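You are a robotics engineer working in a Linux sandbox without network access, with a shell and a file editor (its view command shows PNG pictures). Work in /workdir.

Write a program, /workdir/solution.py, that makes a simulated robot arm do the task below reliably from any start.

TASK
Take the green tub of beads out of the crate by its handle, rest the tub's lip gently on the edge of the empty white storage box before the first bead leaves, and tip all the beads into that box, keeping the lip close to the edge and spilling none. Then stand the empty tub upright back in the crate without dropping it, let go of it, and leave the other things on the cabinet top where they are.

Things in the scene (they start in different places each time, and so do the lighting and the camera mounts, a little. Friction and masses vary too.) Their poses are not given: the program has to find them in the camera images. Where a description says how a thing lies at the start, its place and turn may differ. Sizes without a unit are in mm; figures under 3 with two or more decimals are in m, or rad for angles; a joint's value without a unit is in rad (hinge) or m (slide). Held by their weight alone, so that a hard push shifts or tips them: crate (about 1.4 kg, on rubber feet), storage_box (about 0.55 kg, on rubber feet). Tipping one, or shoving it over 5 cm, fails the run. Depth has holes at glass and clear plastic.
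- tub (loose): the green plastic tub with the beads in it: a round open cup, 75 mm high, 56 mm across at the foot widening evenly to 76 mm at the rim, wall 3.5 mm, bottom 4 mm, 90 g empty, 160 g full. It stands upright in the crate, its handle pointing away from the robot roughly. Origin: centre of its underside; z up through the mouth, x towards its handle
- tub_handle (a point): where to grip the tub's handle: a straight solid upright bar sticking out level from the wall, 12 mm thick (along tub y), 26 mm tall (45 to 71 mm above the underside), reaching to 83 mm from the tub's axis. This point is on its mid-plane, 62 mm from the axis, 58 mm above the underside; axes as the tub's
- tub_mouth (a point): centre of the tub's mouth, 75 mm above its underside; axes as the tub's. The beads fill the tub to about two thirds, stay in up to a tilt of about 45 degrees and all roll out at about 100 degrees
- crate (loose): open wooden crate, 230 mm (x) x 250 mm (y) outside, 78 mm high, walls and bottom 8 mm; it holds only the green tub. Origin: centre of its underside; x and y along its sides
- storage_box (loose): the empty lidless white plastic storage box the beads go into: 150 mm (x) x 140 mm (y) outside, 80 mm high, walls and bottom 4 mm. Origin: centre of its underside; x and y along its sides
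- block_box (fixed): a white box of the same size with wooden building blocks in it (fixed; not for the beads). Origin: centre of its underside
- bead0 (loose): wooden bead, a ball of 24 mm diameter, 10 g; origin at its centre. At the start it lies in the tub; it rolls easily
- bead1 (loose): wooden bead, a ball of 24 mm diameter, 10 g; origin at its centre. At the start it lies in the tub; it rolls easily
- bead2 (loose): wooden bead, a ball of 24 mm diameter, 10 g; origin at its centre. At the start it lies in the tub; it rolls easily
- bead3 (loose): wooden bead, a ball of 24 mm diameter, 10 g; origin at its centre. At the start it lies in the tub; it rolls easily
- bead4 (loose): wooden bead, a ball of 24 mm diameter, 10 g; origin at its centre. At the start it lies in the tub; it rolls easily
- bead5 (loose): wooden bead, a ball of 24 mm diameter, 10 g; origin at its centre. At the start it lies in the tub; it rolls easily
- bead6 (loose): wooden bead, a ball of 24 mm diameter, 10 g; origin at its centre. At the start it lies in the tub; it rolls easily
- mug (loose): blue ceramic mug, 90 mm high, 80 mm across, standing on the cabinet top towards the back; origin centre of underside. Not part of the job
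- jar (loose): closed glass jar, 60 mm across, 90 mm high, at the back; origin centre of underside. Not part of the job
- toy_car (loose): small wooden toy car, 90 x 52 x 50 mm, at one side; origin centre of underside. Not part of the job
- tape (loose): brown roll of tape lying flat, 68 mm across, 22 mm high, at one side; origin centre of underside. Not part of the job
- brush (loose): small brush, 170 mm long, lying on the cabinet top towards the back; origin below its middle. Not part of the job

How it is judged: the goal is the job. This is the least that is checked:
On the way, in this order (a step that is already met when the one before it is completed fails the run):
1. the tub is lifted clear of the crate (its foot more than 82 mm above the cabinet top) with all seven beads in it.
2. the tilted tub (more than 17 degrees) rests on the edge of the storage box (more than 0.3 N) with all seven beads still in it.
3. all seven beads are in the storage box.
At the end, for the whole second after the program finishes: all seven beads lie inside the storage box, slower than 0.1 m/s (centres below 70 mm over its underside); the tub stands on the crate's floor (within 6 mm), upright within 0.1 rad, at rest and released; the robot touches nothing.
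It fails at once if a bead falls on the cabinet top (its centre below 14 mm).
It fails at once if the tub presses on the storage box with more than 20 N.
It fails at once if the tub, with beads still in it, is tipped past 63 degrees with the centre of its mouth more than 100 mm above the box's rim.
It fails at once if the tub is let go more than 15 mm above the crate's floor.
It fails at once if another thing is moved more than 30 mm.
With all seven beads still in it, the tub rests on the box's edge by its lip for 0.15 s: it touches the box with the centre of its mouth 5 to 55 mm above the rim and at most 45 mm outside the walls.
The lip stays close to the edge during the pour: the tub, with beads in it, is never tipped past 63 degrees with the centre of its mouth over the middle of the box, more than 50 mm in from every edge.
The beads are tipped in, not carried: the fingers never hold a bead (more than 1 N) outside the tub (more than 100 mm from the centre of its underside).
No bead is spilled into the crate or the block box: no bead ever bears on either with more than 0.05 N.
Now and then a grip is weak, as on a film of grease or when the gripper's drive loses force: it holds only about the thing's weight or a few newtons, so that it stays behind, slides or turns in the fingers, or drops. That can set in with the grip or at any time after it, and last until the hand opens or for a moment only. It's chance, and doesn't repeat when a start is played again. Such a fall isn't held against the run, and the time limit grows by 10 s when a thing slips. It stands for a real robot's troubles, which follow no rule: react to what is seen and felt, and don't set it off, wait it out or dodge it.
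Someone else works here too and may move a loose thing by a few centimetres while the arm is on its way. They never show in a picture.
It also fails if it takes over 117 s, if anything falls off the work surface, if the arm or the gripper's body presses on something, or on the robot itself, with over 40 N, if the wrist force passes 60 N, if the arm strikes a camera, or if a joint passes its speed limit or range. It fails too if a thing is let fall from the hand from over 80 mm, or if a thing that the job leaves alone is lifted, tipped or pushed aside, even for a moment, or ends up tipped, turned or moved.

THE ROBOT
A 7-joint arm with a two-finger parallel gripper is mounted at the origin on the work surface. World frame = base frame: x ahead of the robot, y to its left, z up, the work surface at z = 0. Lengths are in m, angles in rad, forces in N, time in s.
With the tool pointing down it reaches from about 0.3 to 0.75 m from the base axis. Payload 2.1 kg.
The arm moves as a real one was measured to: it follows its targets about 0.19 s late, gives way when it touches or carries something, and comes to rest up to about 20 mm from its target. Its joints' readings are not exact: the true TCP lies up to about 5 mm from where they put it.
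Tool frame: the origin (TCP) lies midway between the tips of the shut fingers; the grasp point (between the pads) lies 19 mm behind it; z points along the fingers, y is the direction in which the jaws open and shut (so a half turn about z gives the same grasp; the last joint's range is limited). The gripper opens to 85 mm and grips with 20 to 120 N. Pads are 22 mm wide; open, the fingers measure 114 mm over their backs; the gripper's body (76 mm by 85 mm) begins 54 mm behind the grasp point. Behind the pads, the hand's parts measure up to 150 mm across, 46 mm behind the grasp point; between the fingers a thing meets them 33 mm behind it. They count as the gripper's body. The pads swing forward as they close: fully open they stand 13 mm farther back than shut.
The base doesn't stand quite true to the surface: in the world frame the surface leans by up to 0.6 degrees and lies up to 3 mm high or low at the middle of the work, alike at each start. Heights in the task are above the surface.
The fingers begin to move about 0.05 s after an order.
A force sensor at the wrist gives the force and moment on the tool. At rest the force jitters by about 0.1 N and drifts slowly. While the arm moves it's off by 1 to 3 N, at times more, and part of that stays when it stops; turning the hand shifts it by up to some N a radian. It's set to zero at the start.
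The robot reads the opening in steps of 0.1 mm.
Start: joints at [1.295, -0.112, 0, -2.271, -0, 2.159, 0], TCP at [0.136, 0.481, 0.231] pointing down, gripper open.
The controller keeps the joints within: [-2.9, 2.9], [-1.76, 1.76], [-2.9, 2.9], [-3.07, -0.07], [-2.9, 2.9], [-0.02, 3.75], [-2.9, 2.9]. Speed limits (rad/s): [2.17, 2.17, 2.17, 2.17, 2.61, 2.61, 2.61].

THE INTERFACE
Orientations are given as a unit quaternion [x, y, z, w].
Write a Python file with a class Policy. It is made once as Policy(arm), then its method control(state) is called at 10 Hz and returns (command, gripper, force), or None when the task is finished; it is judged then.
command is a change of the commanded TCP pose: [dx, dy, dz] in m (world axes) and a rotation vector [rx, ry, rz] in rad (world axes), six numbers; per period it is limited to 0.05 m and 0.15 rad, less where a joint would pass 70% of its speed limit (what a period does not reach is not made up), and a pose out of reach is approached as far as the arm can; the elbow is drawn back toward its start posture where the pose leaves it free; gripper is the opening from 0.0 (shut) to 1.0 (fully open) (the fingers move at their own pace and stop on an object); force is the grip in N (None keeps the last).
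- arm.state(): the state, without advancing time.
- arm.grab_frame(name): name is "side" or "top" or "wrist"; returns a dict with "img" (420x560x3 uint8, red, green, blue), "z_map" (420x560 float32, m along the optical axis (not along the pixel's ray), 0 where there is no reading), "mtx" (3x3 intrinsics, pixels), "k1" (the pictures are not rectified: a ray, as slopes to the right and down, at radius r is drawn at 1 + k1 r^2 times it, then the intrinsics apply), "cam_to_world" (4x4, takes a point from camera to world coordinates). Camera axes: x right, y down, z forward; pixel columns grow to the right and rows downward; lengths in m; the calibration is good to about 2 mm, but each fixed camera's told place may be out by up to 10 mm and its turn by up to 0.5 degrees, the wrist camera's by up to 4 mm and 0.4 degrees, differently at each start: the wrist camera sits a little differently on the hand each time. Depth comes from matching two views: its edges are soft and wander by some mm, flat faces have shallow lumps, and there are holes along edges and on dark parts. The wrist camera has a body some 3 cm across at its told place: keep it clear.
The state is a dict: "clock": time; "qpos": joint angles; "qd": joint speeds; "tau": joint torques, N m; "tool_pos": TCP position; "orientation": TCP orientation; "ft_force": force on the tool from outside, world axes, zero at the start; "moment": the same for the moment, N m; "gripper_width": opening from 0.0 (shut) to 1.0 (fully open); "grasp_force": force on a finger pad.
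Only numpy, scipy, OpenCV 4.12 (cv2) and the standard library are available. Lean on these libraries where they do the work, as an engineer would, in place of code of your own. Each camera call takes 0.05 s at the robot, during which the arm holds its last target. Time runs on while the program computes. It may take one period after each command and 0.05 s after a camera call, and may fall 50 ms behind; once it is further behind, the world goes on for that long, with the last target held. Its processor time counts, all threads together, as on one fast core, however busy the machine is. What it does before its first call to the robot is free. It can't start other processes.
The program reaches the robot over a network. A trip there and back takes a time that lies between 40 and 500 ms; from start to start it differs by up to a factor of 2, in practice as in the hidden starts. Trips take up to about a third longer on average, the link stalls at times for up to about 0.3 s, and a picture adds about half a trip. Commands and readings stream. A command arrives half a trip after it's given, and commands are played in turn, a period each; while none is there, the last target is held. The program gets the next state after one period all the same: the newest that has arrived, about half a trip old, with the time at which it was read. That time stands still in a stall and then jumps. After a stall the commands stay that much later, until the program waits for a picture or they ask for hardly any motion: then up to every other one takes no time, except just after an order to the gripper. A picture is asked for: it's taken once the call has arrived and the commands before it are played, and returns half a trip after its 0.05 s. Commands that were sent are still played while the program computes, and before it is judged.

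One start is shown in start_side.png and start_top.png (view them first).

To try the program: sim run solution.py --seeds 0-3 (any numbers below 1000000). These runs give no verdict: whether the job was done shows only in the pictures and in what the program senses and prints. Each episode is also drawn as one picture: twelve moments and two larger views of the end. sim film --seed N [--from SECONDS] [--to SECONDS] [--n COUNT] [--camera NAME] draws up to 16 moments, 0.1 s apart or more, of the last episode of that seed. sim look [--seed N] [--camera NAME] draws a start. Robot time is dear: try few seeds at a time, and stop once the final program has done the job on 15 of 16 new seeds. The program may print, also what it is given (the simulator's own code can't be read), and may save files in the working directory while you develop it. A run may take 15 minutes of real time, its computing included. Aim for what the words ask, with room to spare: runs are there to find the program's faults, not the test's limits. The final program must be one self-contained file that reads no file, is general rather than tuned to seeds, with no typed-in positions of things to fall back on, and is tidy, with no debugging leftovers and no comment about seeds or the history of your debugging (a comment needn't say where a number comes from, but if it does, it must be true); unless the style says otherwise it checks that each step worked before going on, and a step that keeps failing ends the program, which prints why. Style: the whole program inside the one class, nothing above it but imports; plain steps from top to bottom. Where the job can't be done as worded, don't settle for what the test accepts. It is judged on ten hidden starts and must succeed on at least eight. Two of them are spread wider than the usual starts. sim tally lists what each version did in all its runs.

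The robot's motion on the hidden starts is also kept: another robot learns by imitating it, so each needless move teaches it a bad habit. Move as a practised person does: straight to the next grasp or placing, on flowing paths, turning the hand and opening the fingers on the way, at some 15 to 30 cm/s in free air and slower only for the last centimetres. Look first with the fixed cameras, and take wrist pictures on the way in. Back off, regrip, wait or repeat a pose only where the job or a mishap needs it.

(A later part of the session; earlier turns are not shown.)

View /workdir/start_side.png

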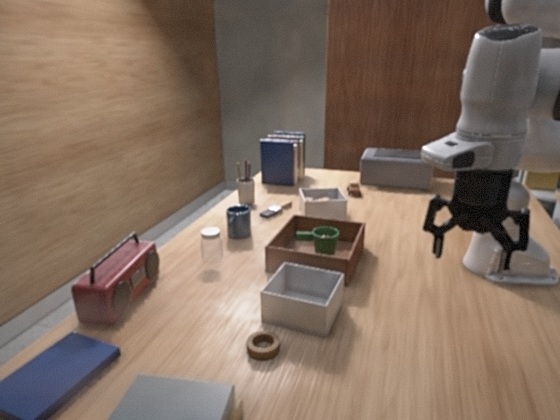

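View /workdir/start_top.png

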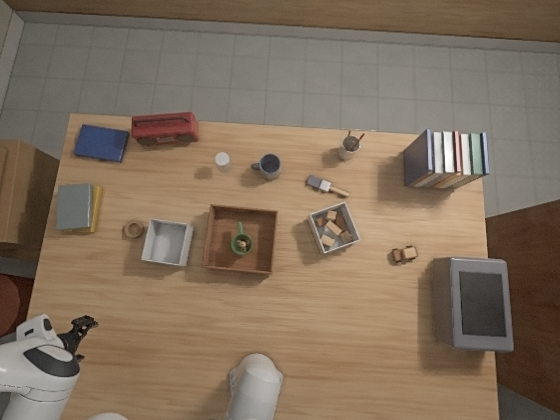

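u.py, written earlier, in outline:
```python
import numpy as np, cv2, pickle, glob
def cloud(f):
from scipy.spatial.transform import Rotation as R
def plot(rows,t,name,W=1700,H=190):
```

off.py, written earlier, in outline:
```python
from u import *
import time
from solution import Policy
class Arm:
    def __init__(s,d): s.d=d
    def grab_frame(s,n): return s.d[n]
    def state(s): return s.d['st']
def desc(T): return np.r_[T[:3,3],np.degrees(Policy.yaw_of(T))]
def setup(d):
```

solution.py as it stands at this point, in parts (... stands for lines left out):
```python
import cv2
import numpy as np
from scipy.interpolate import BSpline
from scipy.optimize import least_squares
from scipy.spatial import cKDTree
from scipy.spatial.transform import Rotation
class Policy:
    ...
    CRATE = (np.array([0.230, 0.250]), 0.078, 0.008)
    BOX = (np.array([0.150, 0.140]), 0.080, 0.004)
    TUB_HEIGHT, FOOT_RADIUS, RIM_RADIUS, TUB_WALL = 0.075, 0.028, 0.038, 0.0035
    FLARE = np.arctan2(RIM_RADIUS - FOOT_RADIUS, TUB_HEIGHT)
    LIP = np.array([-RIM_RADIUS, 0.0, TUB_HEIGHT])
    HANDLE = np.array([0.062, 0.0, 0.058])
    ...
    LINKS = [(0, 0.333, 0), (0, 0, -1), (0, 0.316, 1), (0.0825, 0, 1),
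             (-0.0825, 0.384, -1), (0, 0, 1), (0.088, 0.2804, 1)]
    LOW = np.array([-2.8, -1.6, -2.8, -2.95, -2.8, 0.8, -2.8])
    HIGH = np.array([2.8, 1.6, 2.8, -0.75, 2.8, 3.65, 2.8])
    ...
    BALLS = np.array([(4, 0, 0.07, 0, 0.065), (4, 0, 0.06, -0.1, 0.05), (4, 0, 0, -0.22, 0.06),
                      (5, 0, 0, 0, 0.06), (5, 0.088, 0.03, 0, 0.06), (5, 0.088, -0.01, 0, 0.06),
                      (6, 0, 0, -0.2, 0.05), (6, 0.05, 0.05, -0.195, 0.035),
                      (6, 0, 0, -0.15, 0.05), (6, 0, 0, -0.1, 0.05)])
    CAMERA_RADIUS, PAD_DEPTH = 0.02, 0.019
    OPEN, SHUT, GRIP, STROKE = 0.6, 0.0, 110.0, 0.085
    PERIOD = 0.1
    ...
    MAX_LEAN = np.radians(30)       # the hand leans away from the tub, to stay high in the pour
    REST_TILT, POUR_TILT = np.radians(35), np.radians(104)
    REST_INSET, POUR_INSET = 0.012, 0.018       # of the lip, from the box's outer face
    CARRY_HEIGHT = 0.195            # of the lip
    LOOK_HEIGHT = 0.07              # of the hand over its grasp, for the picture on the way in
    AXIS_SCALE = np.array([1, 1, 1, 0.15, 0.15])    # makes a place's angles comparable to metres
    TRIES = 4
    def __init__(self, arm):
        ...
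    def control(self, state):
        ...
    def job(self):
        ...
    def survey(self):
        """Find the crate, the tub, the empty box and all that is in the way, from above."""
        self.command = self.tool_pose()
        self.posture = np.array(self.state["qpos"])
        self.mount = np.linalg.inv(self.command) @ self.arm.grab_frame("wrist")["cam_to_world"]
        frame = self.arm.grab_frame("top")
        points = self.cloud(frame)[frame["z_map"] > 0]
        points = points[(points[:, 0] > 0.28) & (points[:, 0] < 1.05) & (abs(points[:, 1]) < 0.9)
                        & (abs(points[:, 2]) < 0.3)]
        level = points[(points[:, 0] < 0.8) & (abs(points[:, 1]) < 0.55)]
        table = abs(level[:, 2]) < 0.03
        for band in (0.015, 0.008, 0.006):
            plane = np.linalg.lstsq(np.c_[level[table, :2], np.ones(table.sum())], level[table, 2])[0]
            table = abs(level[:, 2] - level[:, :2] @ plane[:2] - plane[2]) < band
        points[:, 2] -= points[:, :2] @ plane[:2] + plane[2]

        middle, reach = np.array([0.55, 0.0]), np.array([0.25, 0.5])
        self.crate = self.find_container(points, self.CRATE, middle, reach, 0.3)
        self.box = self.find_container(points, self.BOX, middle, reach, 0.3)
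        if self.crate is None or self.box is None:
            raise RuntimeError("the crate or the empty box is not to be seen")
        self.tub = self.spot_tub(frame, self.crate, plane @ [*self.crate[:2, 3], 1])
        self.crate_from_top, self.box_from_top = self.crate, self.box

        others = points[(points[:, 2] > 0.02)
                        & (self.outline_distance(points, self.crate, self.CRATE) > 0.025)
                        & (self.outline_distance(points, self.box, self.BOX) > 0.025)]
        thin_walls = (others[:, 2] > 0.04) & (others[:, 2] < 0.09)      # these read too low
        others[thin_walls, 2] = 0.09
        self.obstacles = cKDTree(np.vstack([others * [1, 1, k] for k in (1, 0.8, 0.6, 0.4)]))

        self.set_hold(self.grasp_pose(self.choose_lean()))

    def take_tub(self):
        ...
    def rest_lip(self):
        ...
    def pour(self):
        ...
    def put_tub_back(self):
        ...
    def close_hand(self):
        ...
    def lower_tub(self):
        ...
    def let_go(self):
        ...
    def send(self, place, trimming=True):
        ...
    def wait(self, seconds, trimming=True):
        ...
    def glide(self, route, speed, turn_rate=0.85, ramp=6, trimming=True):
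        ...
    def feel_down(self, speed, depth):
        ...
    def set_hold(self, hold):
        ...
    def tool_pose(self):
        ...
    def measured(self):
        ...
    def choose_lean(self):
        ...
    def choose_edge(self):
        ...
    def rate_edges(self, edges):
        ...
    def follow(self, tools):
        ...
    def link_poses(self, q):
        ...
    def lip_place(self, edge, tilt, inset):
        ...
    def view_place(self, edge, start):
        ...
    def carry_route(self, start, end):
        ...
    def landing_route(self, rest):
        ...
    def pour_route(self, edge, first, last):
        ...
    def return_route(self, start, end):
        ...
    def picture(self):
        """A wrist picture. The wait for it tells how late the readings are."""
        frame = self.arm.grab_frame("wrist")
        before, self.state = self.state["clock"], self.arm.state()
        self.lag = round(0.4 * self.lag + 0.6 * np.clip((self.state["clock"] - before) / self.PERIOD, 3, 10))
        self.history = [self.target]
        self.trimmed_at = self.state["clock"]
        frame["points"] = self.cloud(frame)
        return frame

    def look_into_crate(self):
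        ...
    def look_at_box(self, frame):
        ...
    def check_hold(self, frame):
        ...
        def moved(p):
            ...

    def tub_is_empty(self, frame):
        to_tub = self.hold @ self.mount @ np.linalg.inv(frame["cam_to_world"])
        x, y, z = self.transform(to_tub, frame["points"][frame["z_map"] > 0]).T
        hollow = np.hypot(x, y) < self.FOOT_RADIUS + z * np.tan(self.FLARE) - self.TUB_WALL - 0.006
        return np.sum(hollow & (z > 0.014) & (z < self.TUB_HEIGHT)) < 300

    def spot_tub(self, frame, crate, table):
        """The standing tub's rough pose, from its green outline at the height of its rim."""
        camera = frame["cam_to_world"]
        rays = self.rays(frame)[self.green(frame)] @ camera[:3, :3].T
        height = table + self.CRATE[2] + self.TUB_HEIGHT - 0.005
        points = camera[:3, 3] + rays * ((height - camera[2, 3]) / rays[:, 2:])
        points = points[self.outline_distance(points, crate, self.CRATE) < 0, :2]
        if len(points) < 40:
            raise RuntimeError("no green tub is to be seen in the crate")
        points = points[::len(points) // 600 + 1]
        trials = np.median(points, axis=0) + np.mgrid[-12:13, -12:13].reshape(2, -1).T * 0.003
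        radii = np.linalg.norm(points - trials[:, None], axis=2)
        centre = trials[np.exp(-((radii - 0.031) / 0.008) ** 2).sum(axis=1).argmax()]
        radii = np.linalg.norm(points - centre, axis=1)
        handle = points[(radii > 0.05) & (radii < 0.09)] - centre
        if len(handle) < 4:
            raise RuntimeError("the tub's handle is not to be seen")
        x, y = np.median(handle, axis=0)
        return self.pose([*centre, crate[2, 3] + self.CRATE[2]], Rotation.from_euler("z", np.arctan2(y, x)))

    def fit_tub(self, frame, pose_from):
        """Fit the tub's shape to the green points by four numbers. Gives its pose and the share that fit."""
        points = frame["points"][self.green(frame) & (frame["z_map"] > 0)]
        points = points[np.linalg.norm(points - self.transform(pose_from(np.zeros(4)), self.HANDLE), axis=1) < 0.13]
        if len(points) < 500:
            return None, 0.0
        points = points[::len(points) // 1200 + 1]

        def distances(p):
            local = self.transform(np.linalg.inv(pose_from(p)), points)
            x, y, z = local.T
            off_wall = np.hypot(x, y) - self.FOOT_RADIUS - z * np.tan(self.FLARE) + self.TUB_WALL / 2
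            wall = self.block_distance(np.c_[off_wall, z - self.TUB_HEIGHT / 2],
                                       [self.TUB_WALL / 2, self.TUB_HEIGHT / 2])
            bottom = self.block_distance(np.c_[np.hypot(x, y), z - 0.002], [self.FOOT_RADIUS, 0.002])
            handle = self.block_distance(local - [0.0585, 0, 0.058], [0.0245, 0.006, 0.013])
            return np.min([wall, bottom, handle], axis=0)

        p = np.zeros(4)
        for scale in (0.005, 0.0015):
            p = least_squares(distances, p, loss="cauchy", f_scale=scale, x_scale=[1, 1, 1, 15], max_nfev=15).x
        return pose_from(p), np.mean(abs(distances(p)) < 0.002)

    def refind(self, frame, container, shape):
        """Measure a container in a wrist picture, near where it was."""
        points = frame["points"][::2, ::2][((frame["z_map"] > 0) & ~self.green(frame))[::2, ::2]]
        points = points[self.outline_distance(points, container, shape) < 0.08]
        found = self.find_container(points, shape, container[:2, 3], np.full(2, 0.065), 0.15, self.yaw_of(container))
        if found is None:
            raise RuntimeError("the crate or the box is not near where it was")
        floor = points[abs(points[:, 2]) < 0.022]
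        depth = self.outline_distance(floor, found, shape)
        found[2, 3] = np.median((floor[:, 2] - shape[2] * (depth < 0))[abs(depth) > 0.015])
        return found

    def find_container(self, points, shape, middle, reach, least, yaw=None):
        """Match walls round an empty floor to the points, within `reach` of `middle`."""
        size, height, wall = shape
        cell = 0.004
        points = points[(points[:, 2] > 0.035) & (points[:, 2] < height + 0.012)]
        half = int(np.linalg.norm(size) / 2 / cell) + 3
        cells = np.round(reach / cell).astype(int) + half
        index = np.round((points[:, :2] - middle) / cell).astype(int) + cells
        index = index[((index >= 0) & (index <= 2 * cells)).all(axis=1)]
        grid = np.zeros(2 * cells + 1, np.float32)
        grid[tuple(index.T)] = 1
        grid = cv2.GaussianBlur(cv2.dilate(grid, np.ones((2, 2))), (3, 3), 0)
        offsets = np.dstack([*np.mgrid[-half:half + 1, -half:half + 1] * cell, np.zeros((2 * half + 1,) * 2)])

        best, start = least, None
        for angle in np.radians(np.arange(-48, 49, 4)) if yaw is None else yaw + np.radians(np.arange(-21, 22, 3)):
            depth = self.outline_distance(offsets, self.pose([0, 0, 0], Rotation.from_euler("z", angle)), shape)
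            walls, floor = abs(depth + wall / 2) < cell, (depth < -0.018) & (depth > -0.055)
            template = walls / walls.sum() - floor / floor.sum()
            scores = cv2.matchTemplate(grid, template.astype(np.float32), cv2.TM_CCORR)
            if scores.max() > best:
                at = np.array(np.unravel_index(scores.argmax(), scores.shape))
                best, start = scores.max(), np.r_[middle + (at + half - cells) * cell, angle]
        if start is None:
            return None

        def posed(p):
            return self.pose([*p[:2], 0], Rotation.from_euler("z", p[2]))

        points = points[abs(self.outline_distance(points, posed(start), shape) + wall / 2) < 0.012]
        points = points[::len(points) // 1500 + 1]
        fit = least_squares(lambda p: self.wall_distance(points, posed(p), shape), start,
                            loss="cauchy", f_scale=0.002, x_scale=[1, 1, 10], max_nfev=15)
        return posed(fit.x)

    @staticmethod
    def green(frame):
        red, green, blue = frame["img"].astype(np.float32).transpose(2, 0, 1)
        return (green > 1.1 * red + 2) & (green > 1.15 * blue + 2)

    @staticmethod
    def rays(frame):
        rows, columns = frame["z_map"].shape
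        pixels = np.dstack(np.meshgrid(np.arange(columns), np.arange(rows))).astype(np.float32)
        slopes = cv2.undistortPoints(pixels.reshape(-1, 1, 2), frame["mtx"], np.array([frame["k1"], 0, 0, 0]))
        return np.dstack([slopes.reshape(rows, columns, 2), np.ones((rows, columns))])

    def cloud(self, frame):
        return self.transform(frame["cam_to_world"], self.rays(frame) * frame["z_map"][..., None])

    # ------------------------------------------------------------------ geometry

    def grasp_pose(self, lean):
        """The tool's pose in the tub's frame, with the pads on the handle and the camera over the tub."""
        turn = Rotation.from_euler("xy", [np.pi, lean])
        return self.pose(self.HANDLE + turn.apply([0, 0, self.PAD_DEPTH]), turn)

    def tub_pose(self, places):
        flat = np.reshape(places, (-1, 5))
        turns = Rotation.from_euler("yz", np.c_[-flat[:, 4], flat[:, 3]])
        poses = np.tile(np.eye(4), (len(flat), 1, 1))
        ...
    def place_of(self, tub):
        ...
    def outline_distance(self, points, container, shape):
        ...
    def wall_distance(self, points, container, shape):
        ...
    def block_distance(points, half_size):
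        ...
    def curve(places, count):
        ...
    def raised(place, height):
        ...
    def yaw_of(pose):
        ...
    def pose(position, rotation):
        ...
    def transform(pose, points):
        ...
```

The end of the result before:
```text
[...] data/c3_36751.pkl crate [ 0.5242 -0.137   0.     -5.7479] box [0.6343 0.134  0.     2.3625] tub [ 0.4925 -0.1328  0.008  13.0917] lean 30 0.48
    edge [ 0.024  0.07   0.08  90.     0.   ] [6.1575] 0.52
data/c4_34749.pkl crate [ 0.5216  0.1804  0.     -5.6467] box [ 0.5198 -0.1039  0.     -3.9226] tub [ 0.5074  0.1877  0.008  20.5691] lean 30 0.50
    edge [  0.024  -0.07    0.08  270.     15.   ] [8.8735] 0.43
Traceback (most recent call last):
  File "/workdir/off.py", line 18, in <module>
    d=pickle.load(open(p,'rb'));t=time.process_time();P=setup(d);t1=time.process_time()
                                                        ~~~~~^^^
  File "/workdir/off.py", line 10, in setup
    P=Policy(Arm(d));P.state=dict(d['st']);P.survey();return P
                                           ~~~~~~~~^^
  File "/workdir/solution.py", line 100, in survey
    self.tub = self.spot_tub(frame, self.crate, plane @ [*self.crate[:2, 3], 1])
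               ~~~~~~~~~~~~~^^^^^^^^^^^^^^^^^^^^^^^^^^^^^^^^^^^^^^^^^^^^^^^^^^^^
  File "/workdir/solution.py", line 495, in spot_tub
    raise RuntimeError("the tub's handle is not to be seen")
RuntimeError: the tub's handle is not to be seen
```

```bash
cd /workdir; cat > v5.py <<'E'
from u import *
from solution import Policy
rows=[]
for p in sorted(glob.glob('data/c*.pkl')):
    f=pickle.load(open(p,'rb'))['top'];im=f['img'].astype(np.float32)
    r,g,b=im.transpose(2,0,1); s=(g-r)/(g+r+1)
    w=cv2.blur(s,(9,9))[170:310,100:420]; y,x=np.unravel_index(w.argmax(),w.shape);y+=170;x+=100
    sl=(slice(y-30,y+22),slice(x-26,x+26))
    a=[f['img'][sl][...,::-1],cv2.applyColorMap(np.clip(128+s[sl]*500,0,255).astype(np.uint8),cv2.COLORMAP_TURBO),np.dstack([Policy.green(f)[sl]*255]*3).astype(np.uint8),np.dstack([((g>.98*r)&(g>1.12*b))[sl]*255]*3).astype(np.uint8)]
    rows.append(cv2.resize(np.vstack(a),None,fx=4,fy=4,interpolation=0))
cv2.imwrite('pics/a.png',np.hstack(rows))
E
python3 v5.py
```

View /workdir/pics/a.png

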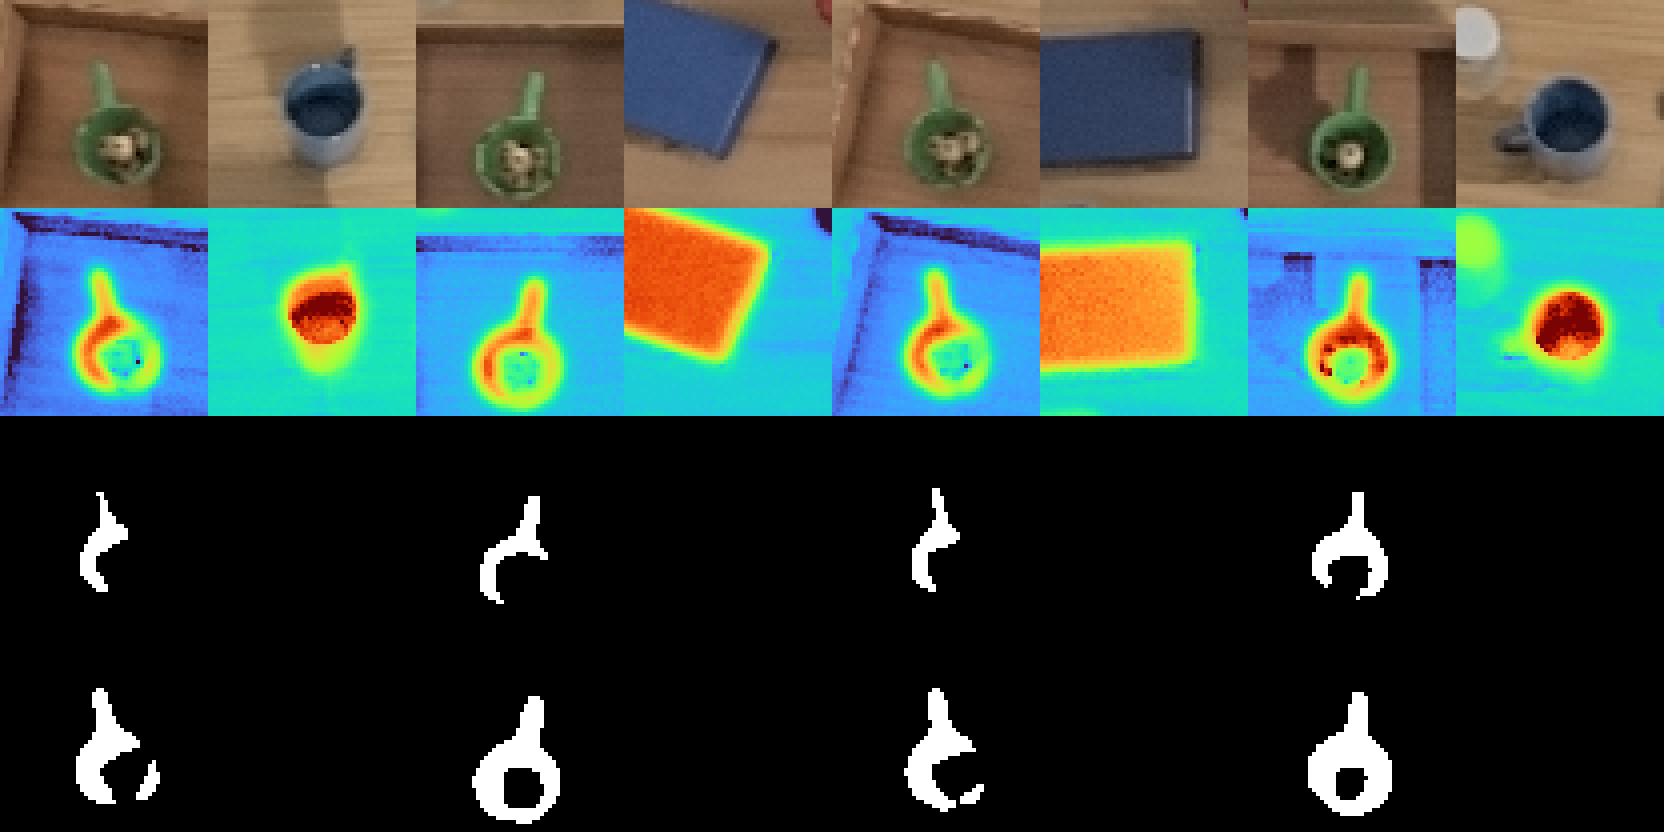

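```bash
cd /workdir; python3 - <<'E'
s=open('solution.py').read()
a=s.index('    def spot_tub');b=s.index('        if len(points) < 40:')
s=s[:a]+'''    def spot_tub(self, frame, crate, table):
        """The standing tub's rough pose, from its outline: it is greener than the crate round it."""
        camera = frame["cam_to_world"][:3, 3]
        inside = (frame["z_map"] > 0) & (self.outline_distance(frame["points"], crate, self.CRATE) < -0.012)
        points, colours = frame["points"][inside], frame["img"][inside].astype(float)
        greenness, height = colours[:, 1] / (colours[:, 0] + 1), points[:, 2] - table
        rays = points[(greenness > np.median(greenness) + 0.2) & (height > 0.02) & (height < 0.095)] - camera
        rim = table + self.CRATE[2] + self.TUB_HEIGHT - 0.005
        points = camera[:2] + rays[:, :2] * (rim - camera[2]) / rays[:, 2:]
'''+s[b:]
s=s.replace('''        points = self.cloud(frame)[frame["z_map"] > 0]
''','''        frame["points"] = self.cloud(frame)
        points = frame["points"][frame["z_map"] > 0]
''')
s=s.replace('''        self.box = self.find_container(points, self.BOX, middle, reach, 0.3)
        if self.crate is None or self.box is None:
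            raise RuntimeError("the crate or the empty box is not to be seen")
''','''        points = points[self.outline_distance(points, self.crate, self.CRATE) > 0.02]
        self.box = self.find_container(points, self.BOX, middle, reach, 0.3)
''')
s=s.replace('''        others = points[(points[:, 2] > 0.02)
                        & (self.outline_distance(points, self.crate, self.CRATE) > 0.025)
                        & (self.outline_distance(points, self.box, self.BOX) > 0.025)]
''','''        others = points[(points[:, 2] > 0.02) & (self.outline_distance(points, self.crate, self.CRATE) > 0.03)
                        & (self.outline_distance(points, self.box, self.BOX) > 0.025)]
''')
s=s.replace('''        if found is None:
            raise RuntimeError("the crate or the box is not near where it was")
''','')
s=s.replace('''        if start is None:
            return None
''','''        if start is None:
            raise RuntimeError(f"no empty container of {size[0]} m by {size[1]} m is to be seen")
        print("   score %.2f" % best) #DBG
''')
s=s.replace("(points[:, 2] > 0.035) & (points[:, 2] < height","(points[:, 2] > 0.028) & (points[:, 2] < height")
a=s.index('    @staticmethod\n    def rays');b=s.index('    # ------------------------------------------------------------------ geometry')
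s=s[:a]+'''    def cloud(self, frame):
        """The world point that each pixel shows."""
        rows, columns = frame["z_map"].shape
        pixels = np.dstack(np.meshgrid(np.arange(columns), np.arange(rows))).astype(np.float32)
        slopes = cv2.undistortPoints(pixels.reshape(-1, 1, 2), frame["mtx"], np.array([frame["k1"], 0, 0, 0]))
        rays = np.dstack([slopes.reshape(rows, columns, 2), np.ones((rows, columns))])
        return self.transform(frame["cam_to_world"], rays * frame["z_map"][..., None])

'''+s[b:]
open('solution.py','w').write(s)
E
OMP_NUM_THREADS=1 python3 off.py
```

```text
   score 0.91
   score 0.70
data/c0_35886.pkl crate [ 0.5858  0.2049  0.     -4.741 ] box [ 0.4519 -0.1034  0.     -4.7239] tub [ 0.5694  0.2042  0.008  14.4742] lean 23 0.58
    edge [ 0.024  0.07   0.08  90.     0.   ] [8.7351] 0.53
   score 0.83
   score 0.87
data/c1_34412.pkl crate [0.5063 0.1082 0.     5.3306] box [ 0.5727 -0.2518  0.     -1.0932] tub [  0.489    0.1033   0.008  -13.8087] lean 30 0.46
    edge [  0.024  -0.07    0.08  270.    -15.   ] [6.7255] 0.53
   score 0.83
   score 0.76
data/c2_37248.pkl crate [0.5686 0.0424 0.     1.6417] box [ 0.5163 -0.2535  0.     -3.9409] tub [  0.5478   0.0428   0.008  -10.5344] lean 30 0.46
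    edge [  0.024  -0.07    0.08  270.      0.   ] [7.3474] 0.51
   score 0.86
   score 0.80
data/c3_36751.pkl crate [ 0.5246 -0.1374  0.     -5.4421] box [0.6341 0.1342 0.     2.6969] tub [ 0.4944 -0.1339  0.008  14.6088] lean 30 0.48
    edge [ 0.024  0.07   0.08  90.     0.   ] [6.1106] 0.50
   score 0.88
   score 0.71
data/c4_34749.pkl crate [ 0.5214  0.1805  0.     -5.485 ] box [ 0.5196 -0.1037  0.     -3.6309] tub [ 0.5075  0.1898  0.008  19.0273] lean 30 0.47
    edge [  0.024  -0.07    0.08  270.     15.   ] [8.8291] 0.53
   score 0.81
   score 0.80
data/c5_38309.pkl crate [ 0.4542 -0.2347  0.     -0.8597] box [ 0.5396  0.3453  0.     -3.0691] tub [  0.4415  -0.2274   0.008  -13.8075] lean 30 0.51
    edge [-0.024  0.07   0.08  90.    30.   ] [8.203] 0.50
   score 0.90
   score 0.79
data/c6_35800.pkl crate [ 0.5676 -0.2009  0.     -3.0972] box [ 0.4297  0.2697  0.     -6.0186] tub [  0.5545  -0.1909   0.008  -10.6396] lean 27 0.48
    edge [  0.075   0.024   0.08    0.    -30.   ] [8.9694] 0.46
   score 0.93
   score 0.81
data/c7_34226.pkl crate [ 0.6091 -0.2659  0.     -2.9371] box [ 0.4901 -0.0103  0.      5.7434] tub [ 0.5868 -0.2644  0.008  25.5039] lean 27 0.47
    edge [ 0.024  0.07   0.08  90.     0.   ] [8.0876] 0.45
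   score 0.86
   score 0.80
top [ 0.5246 -0.1374  0.     -5.4421] [ 0.4944 -0.1339  0.008  14.6088]
   score 0.66
[ 0.5226 -0.1452 -0.0031 -5.512 ] [ 0.4939 -0.1375  0.0053 11.0572] 0.3406363799999994
   score 0.68
[ 0.5228 -0.1447 -0.0033 -5.5544] [ 0.4938 -0.1373  0.0048 10.7777] 0.3478598659999985
   score 0.42
[ 0.5234 -0.1359 -0.0036 -5.5129] [ 0.4935 -0.136   0.0041 11.5054] 0.35279231700000047
True [ 0.0623 -0.0006  0.063 ] 22.271916608189215 False 0.17515174799999933
True [ 0.0623 -0.0006  0.0629] 22.591033067018394 False 0.161686542
True [ 0.0623 -0.0006  0.063 ] 22.370430142220403 False 0.17236574599999877
True [ 0.0622 -0.0007  0.063 ] 22.586275315792445 False 0.17561921799999958
True [ 0.0623 -0.0007  0.0629] 21.865053526976034 False 0.15572704800000103
   score 0.83
   score 0.87
top [0.5063 0.1082 0.     5.3306] [  0.489    0.1033   0.008  -13.8087]
   score 0.67
[ 0.5162  0.0869 -0.0047  4.9751] [  0.5024   0.0819   0.0048 -13.0674] 0.24152862699999922
   score 0.67
[ 0.5163  0.0874 -0.0047  4.913 ] [  0.5023   0.0824   0.0044 -13.4881] 0.26049169399999883
   score 0.51
[ 0.5155  0.0883 -0.0046  4.8497] [  0.5015   0.0834   0.0039 -13.0257] 0.24697039900000028
True [0.0651 0.0033 0.0628] 22.723550121977425 False 0.17132184599999967
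True [0.065  0.0032 0.0628] 22.953809096713957 False 0.20674603200000163
True [0.0643 0.0014 0.0624] 17.10291063018597 False 0.21973511799999912
True [0.0641 0.0006 0.0624] 19.053830903324886 False 0.20331640999999934
True [0.065  0.0034 0.0628] 22.39172826539675 False 0.15894101100000135
```

```bash
cd /workdir; cat > v6.py <<'E'
from off import *
log,fr=pickle.load(open('data/e1_34412.pkl','rb'))
d=pickle.load(open(glob.glob('data/c*_34412.pkl')[0],'rb'));P=setup(d)
P.set_hold(P.grasp_pose(np.radians(22)));d['wrist']=fr[4];P.check_hold(P.picture());H=P.hold
ims=[]
for i in (4,7,8):
    d['wrist']=fr[i];f=P.picture();to=H@P.mount@np.linalg.inv(f['cam_to_world'])
    g=P.green(f)&(f['z_map']>0);L=P.transform(to,f['points'][g])
    im=np.full((420,560,3),255,np.uint8)
    def px(x,z): return (int(250+x*3300),int(380-z*4000))
    for x,y,z in L[abs(L[:,1])<.004]: cv2.circle(im,px(x,z),1,(0,0,255))
    for s in(-1,1): cv2.polylines(im,[np.array([px(s*.028,0),px(s*.038,.075),px(s*.0345,.075),px(s*.0245,0)])],True,(0,0,0))
    cv2.rectangle(im,px(.034,.045),px(.083,.071),(0,0,0))
    m=f['img'][...,::-1].copy();m[g]=m[g]//2+np.array([127,0,127],np.uint8)
    ims.append(np.vstack([m,im]))
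cv2.imwrite('pics/a.png',np.hstack(ims))
E
python3 v6.py
```

View /workdir/pics/a.png

```text
   score 0.83
   score 0.87
```

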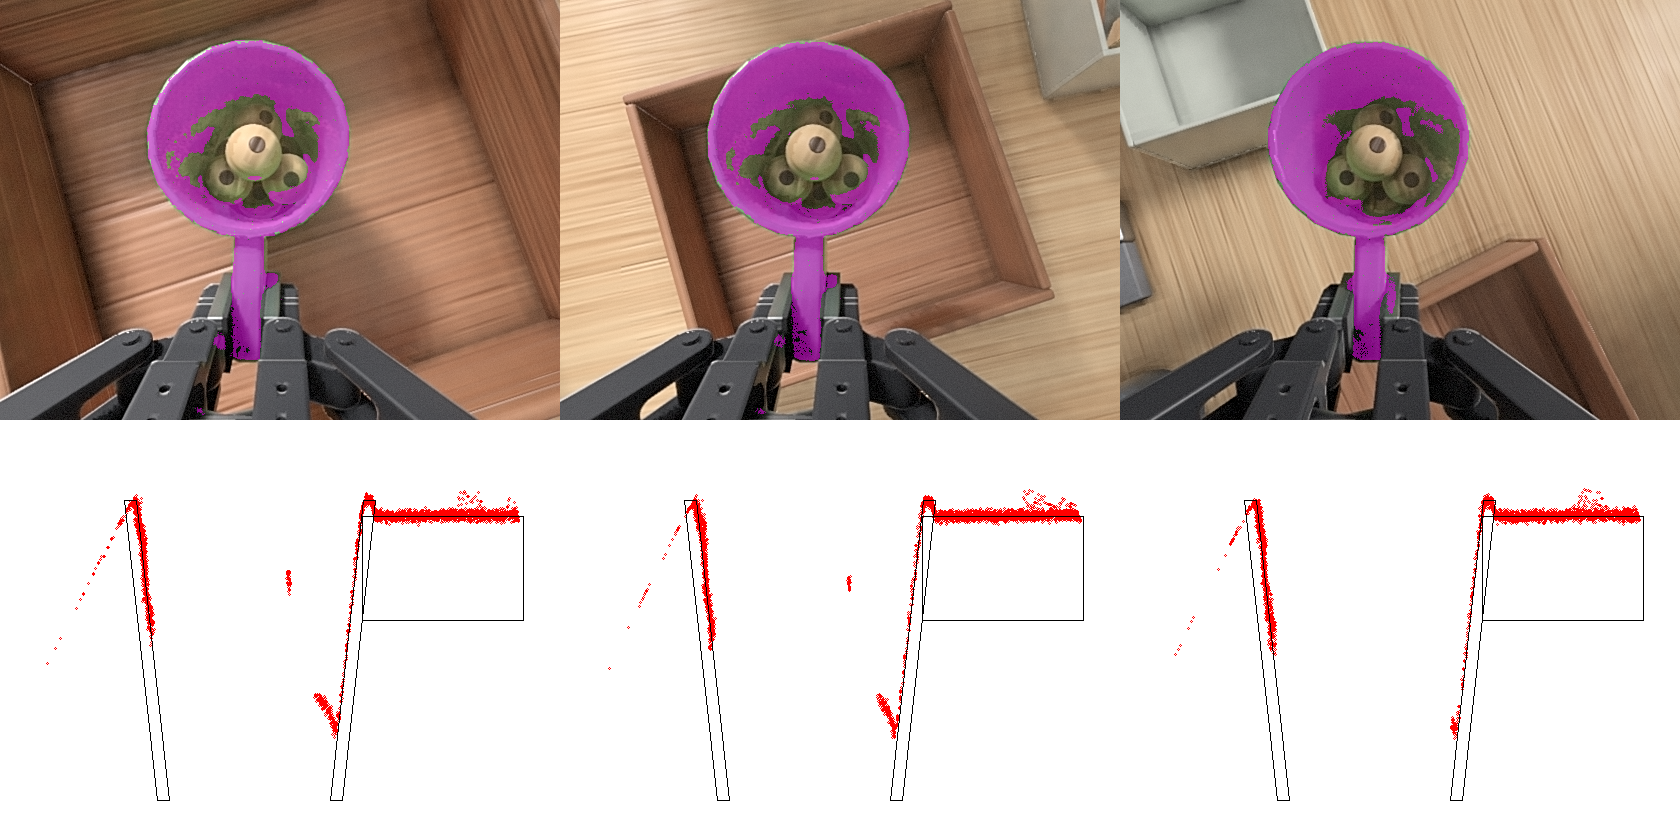

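```bash
cd /workdir; python3 - <<'E'
s=open('solution.py').read()
a=s.index('        def distances(p):');b=s.index('        p = np.zeros(4)\n')
s=s[:a]+'''        def distances(p):       # to the faces that the camera sees
            local = self.transform(np.linalg.inv(pose_from(p)), points)
            radius, z = np.hypot(local[:, 0], local[:, 1]), local[:, 2]
            off_wall = radius - self.FOOT_RADIUS - z * np.tan(self.FLARE) + self.TUB_WALL
            wall = self.block_distance(np.c_[off_wall, z - self.TUB_HEIGHT / 2], [0, self.TUB_HEIGHT / 2])
            rim = self.block_distance(np.c_[off_wall - self.TUB_WALL / 2, z - self.TUB_HEIGHT], [self.TUB_WALL / 2, 0])
            bottom = self.block_distance(np.c_[radius, z - 0.004], [self.FOOT_RADIUS - self.TUB_WALL, 0])
            handle = self.block_distance(local - [0.06, 0, 0.071], [0.023, 0.006, 0])
            return np.min([wall, rim, bottom, handle], axis=0)

'''+s[b:]
s=s.replace("x_scale=[1, 1, 1, 15], max_nfev=15).x","x_scale=[1, 1, 1, 15],\n                              ftol=1e-3, max_nfev=20).x")
s=s.replace("len(points) // 1200 + 1","len(points) // 900 + 1").replace("len(points) < 500","len(points) < 200")
a=s.index('        points = points[abs(self.outline_distance(points, posed(start)');b=s.index('        return posed(fit.x)')
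s=s[:a]+'''        points = points[abs(self.outline_distance(points, posed(start), shape) + wall / 2) < 0.012]
        points = points[::len(points) // 1500 + 1]
        nearer = points + 0.002 * (camera - points)
        from_inside = self.outline_distance(nearer, posed(start), shape) < self.outline_distance(points, posed(start), shape)
        face = np.where(points[:, 2] > np.percentile(points[:, 2], 98) - 0.004, wall / 2, wall * from_inside)
        fit = least_squares(lambda p: self.outline_distance(points, posed(p), shape) + face, start,
                            loss="cauchy", f_scale=0.002, x_scale=[1, 1, 10], ftol=1e-3, max_nfev=15)
'''+s[b:]
s=s.replace("def find_container(self, points, shape, middle, reach, least, yaw=None):","def find_container(self, frame, points, shape, middle, reach, least, yaw=None):")
s=s.replace("        cell = 0.004\n","        camera, cell = frame[\"cam_to_world\"][:3, 3], 0.004\n")
s=s.replace("self.find_container(points,","self.find_container(frame, points,")
s=s.replace('''frame["points"][::2, ::2][((frame["z_map"] > 0) & ~self.green(frame))[::2, ::2]]''','''frame["points"][(frame["z_map"] > 0) & ~self.green(frame)]''')
s=s.replace('''        frame["points"] = self.cloud(frame)
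        return frame
''','''        return self.with_points(frame, 2)
''')
s=s.replace('''        frame = self.arm.grab_frame("top")
        frame["points"] = self.cloud(frame)
''','''        frame = self.with_points(self.arm.grab_frame("top"), 1)
''')
a=s.index('    def cloud(');b=s.index('    # ------------------------------------------------------------------ geometry')
s=s[:a]+'''    def with_points(self, frame, stride):
        """The frame thinned to every `stride`th pixel, with the world point that each pixel shows."""
        rows, columns = frame["z_map"].shape
        pixels = np.dstack(np.meshgrid(np.arange(0, columns, stride), np.arange(0, rows, stride))).astype(np.float32)
        slopes = cv2.undistortPoints(pixels.reshape(-1, 1, 2), frame["mtx"], np.array([frame["k1"], 0, 0, 0]))
        depth = frame["z_map"][::stride, ::stride]
        local = np.dstack([slopes.reshape(pixels.shape) * depth[..., None], depth])
        return {**frame, "img": frame["img"][::stride, ::stride], "z_map": depth,
                "points": self.transform(frame["cam_to_world"], local)}

'''+s[b:]
s=s.replace("(z < self.TUB_HEIGHT)) < 300","(z < self.TUB_HEIGHT)) < 60")
open('solution.py','w').write(s)
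E
OMP_NUM_THREADS=1 python3 off.py | tail -28
cat > hook.py <<'E'


import pickle, time
Base = Policy
class Policy(Base):
    def __init__(s, arm):
        s.log=[]; s.frames=[]; s.ev=[]; s.pend=None
        class A:
            def state(_): return arm.state()
            def grab_frame(_, n):
                f=arm.grab_frame(n); s.frames.append(dict(f,name=n,k=len(s.log),st=arm.state(),hold=getattr(s,'hold',None))); return f
        Base.__init__(s, A())
        np.set_printoptions(precision=4,suppress=True,linewidth=170)
    def d(s,T): return np.r_[T[:3,3]*1000,np.degrees(s.yaw_of(T))].round(1)
    def pl(s,x): return (x*[1000,1000,1000,57.3,57.3]).round(1)
    def say(s,*a): print('%.1f k%d'%(s.state['clock'],len(s.log)),*a)
    def control(s, st):
        try: c=Base.control(s,st)
        except Exception:
            import traceback; print(traceback.format_exc()); c=None
        if c is None:
            key=int([f for f in s.frames if f['name']=='top'][0]['cam_to_world'][0,3]*1e5); print('key',key)
            pickle.dump((s.log,s.frames),open('data/r_%d.pkl'%key,'wb'))
        else: s.log.append(dict(st=s.state,target=s.target.copy(),meas=s.measured(),trim=s.trim.copy(),lag=s.lag,op=s.opening,cmd=s.command))
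        return c
    def survey(s):
        Base.survey(s); s.say('survey crate',s.d(s.crate),'box',s.d(s.box),'tub',s.d(s.tub),'lean %.0f'%np.degrees(np.arcsin(-s.hold[0,2])))
    def look_into_crate(s):
        Base.look_into_crate(s); s.say('crate',s.d(s.crate),'tub',s.d(s.tub),'lag',s.lag)
    def look_at_box(s,f):
        r=Base.look_at_box(s,f); s.say('box',r,s.d(s.box),'shift',s.shift*1000); return r
    def choose_edge(s):
        Base.choose_edge(s); s.say('edge',np.r_[s.edge[:3],np.degrees(s.edge[3:])])
    def check_hold(s,f):
        r=Base.check_hold(s,f); s.say('hold',r,(s.transform(s.hold,np.array([0,0,-.019]))*1000).round(1),'%.1f'%np.degrees(np.arcsin(-s.hold[0,2])),'err',s.pl(s.measured()-s.target),'tilt %.0f'%np.degrees(s.measured()[4])); return r
    def feel_down(s,*a):
        z=s.target[2]; r=yield from Base.feel_down(s,*a); s.say('felt',r,'meas below start %.1f'%((z-s.measured()[2])*1000),'cmd %.1f'%((z-s.target[2])*1000)); return r
E
cat > go.sh <<'E'
cat solution.py hook.py > dev.py; sim run dev.py --seeds $1 2>&1
E
sh go.sh 0-1
```

```text
   score 0.86
   score 0.80
top [ 0.5252 -0.1368  0.     -5.8494] [ 0.4943 -0.1339  0.008  14.6088]
   score 0.65
[ 0.5227 -0.145  -0.0031 -5.523 ] [ 0.4939 -0.1375  0.005  11.3997] 0.16118597200000018
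   score 0.68
[ 0.5229 -0.1446 -0.0033 -5.6229] [ 0.4939 -0.1372  0.0044 11.8397] 0.1279389860000002
   score 0.41
[ 0.5229 -0.1436 -0.0036 -5.5963] [ 0.4935 -0.136   0.0039 11.5214] 0.156191282
True [ 0.0623 -0.0006  0.0631] 22.293149436829086 False 0.04965287200000024
True [ 0.0623 -0.0006  0.0631] 22.846980254402098 False 0.05161672300000042
True [ 0.0623 -0.0006  0.063 ] 22.657134020681507 False 0.06062987699999933
True [ 0.0621 -0.0007  0.0631] 22.719222556788676 False 0.04124844700000008
True [ 0.0623 -0.0006  0.0631] 22.32642564972066 False 0.04440869999999997
   score 0.83
   score 0.87
top [0.5068 0.1107 0.     4.945 ] [  0.4888   0.1033   0.008  -13.7732]
   score 0.67
[ 0.5165  0.087  -0.0047  4.9298] [  0.5023   0.082    0.0042 -12.853 ] 0.16168962199999903
   score 0.66
[ 0.5165  0.0875 -0.0047  4.8693] [  0.5023   0.0824   0.0041 -12.2839] 0.19750879799999943
   score 0.51
[ 0.5156  0.0883 -0.0046  4.8841] [  0.5015   0.0834   0.0035 -11.8621] 0.14105197299999972
True [0.065  0.0033 0.0629] 22.92012647260126 False 0.045567780000000724
True [0.0649 0.0032 0.0629] 23.02258996648735 False 0.0448641390000013
True [0.065  0.0032 0.0629] 23.160647526381656 False 0.04523337000000005
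True [0.0648 0.003  0.0629] 23.275866238533258 False 0.04413450999999924
True [0.0649 0.0034 0.0628] 22.441672688193925 False 0.046997381000000615
seed 0: ran (35.03 s, 0.44 s of it while the program computed)
  peaks (forces smoothed over 0.04 s; joint_speed as a share of its limit): {'wrist_N': 5.69, 'joint_speed': 0.36}
  printed:
       score 0.83
       score 0.76
    0.0 k0 survey crate [ 526.1 -138.3    0.    -5.7] box [635.3 135.4   0.    3.9] tub [ 494.9 -132.     8.    12.9] lean 30
       score 0.52
    4.9 k32 crate [ 523.1 -144.8   -3.6   -5.4] tub [ 493.9 -137.4    4.2   11.7] lag 6
    9.0 k65 hold True [61.9 -0.  62.8] 31.2 err [  8.1  -0.4 -11.    0.    1. ] tilt 2
    9.0 k65 edge [ 0.024  0.07   0.08  90.     0.   ]
    12.3 k91 hold True [61.8 -0.2 62.9] 31.1 err [-13.6  -3.9  -0.2  -1.4   0.1] tilt -0
       score 0.52
    12.3 k91 box True [631.4 133.3   2.8   2.5] shift [-3.935  -2.1037  2.8489]
    18.0 k147 felt True meas below start 21.5 cmd 32.0
    18.7 k147 hold True [61.9 -0.1 62.8] 30.9 err [-4.   5.1  8.9  0.3  0.7] tilt 35
    23.1 k183 hold True [62.1 -0.4 62.4] 30.0 err [-3.5  5.9  0.9  0.3 -1.1] tilt 102
    27.7 k221 hold True [61.9 -0.4 63. ] 29.9 err [ 6.9 -5.6  4.2  0.6  1.1] tilt 1
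       score 0.57
    31.0 k255 felt True meas below start 10.6 cmd 26.4
       score 0.59
    33.4 k271 crate [ 523.2 -144.3   -4.1   -5.5] tub [ 494.6 -134.9    3.6   11.7] lag 8
    Done at 33.4 s.
    key 36751
seed 1: ran (32.14 s, 0.43 s of it while the program computed)
  peaks (forces smoothed over 0.04 s; joint_speed as a share of its limit): {'wrist_N': 5.95, 'joint_speed': 0.33}
  printed:
       score 0.79
       score 0.90
    0.0 k0 survey crate [506.4 109.3   0.    4.3] box [ 573.7 -254.3    0.    -0.4] tub [489.1 101.9   8.  -12.5] lean 30
       score 0.57
    4.0 k27 crate [516.   86.7  -5.6   4.9] tub [501.8  81.6   3.3 -12.8] lag 5
    7.7 k59 hold True [62.1  3.  64.2] 31.7 err [ 8.2  0.6 -8.6  0.   0.8] tilt 3
    7.7 k59 edge [  0.024  -0.07    0.08  270.    -15.   ]
    11.1 k87 hold True [62.   3.2 64.2] 31.7 err [-12.2   4.9  -0.9   0.8   0.5] tilt 1
       score 0.53
    11.1 k87 box True [ 576.  -273.6  -11.    -1.5] shift [  2.2527 -19.3444 -11.0189]
    16.1 k136 felt True meas below start 15.7 cmd 26.4
    16.6 k136 hold True [62.1  3.3 64.1] 31.6 err [-2.  -7.1  8.1 -0.3  0.4] tilt 35
    20.7 k172 hold True [62.1  3.8 64.1] 29.1 err [-5.3  0.5 -0.7 -0.5 -1.2] tilt 100
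    25.3 k213 hold True [62.   3.7 64.4] 29.2 err [ 3.3  4.9  1.9 -1.   1.1] tilt 1
       score 0.61
    28.4 k244 felt True meas below start 10.4 cmd 22.8
       score 0.65
    30.6 k260 crate [516.1  88.   -5.4   4.9] tub [503.5  78.8   2.6 -13.8] lag 5
    Done at 30.6 s.
    key 34412
seed 0 drawn, picture: /workdir/pics/film_12_0.png
seed 1 drawn, picture: /workdir/pics/film_12_1.png
2 run
```

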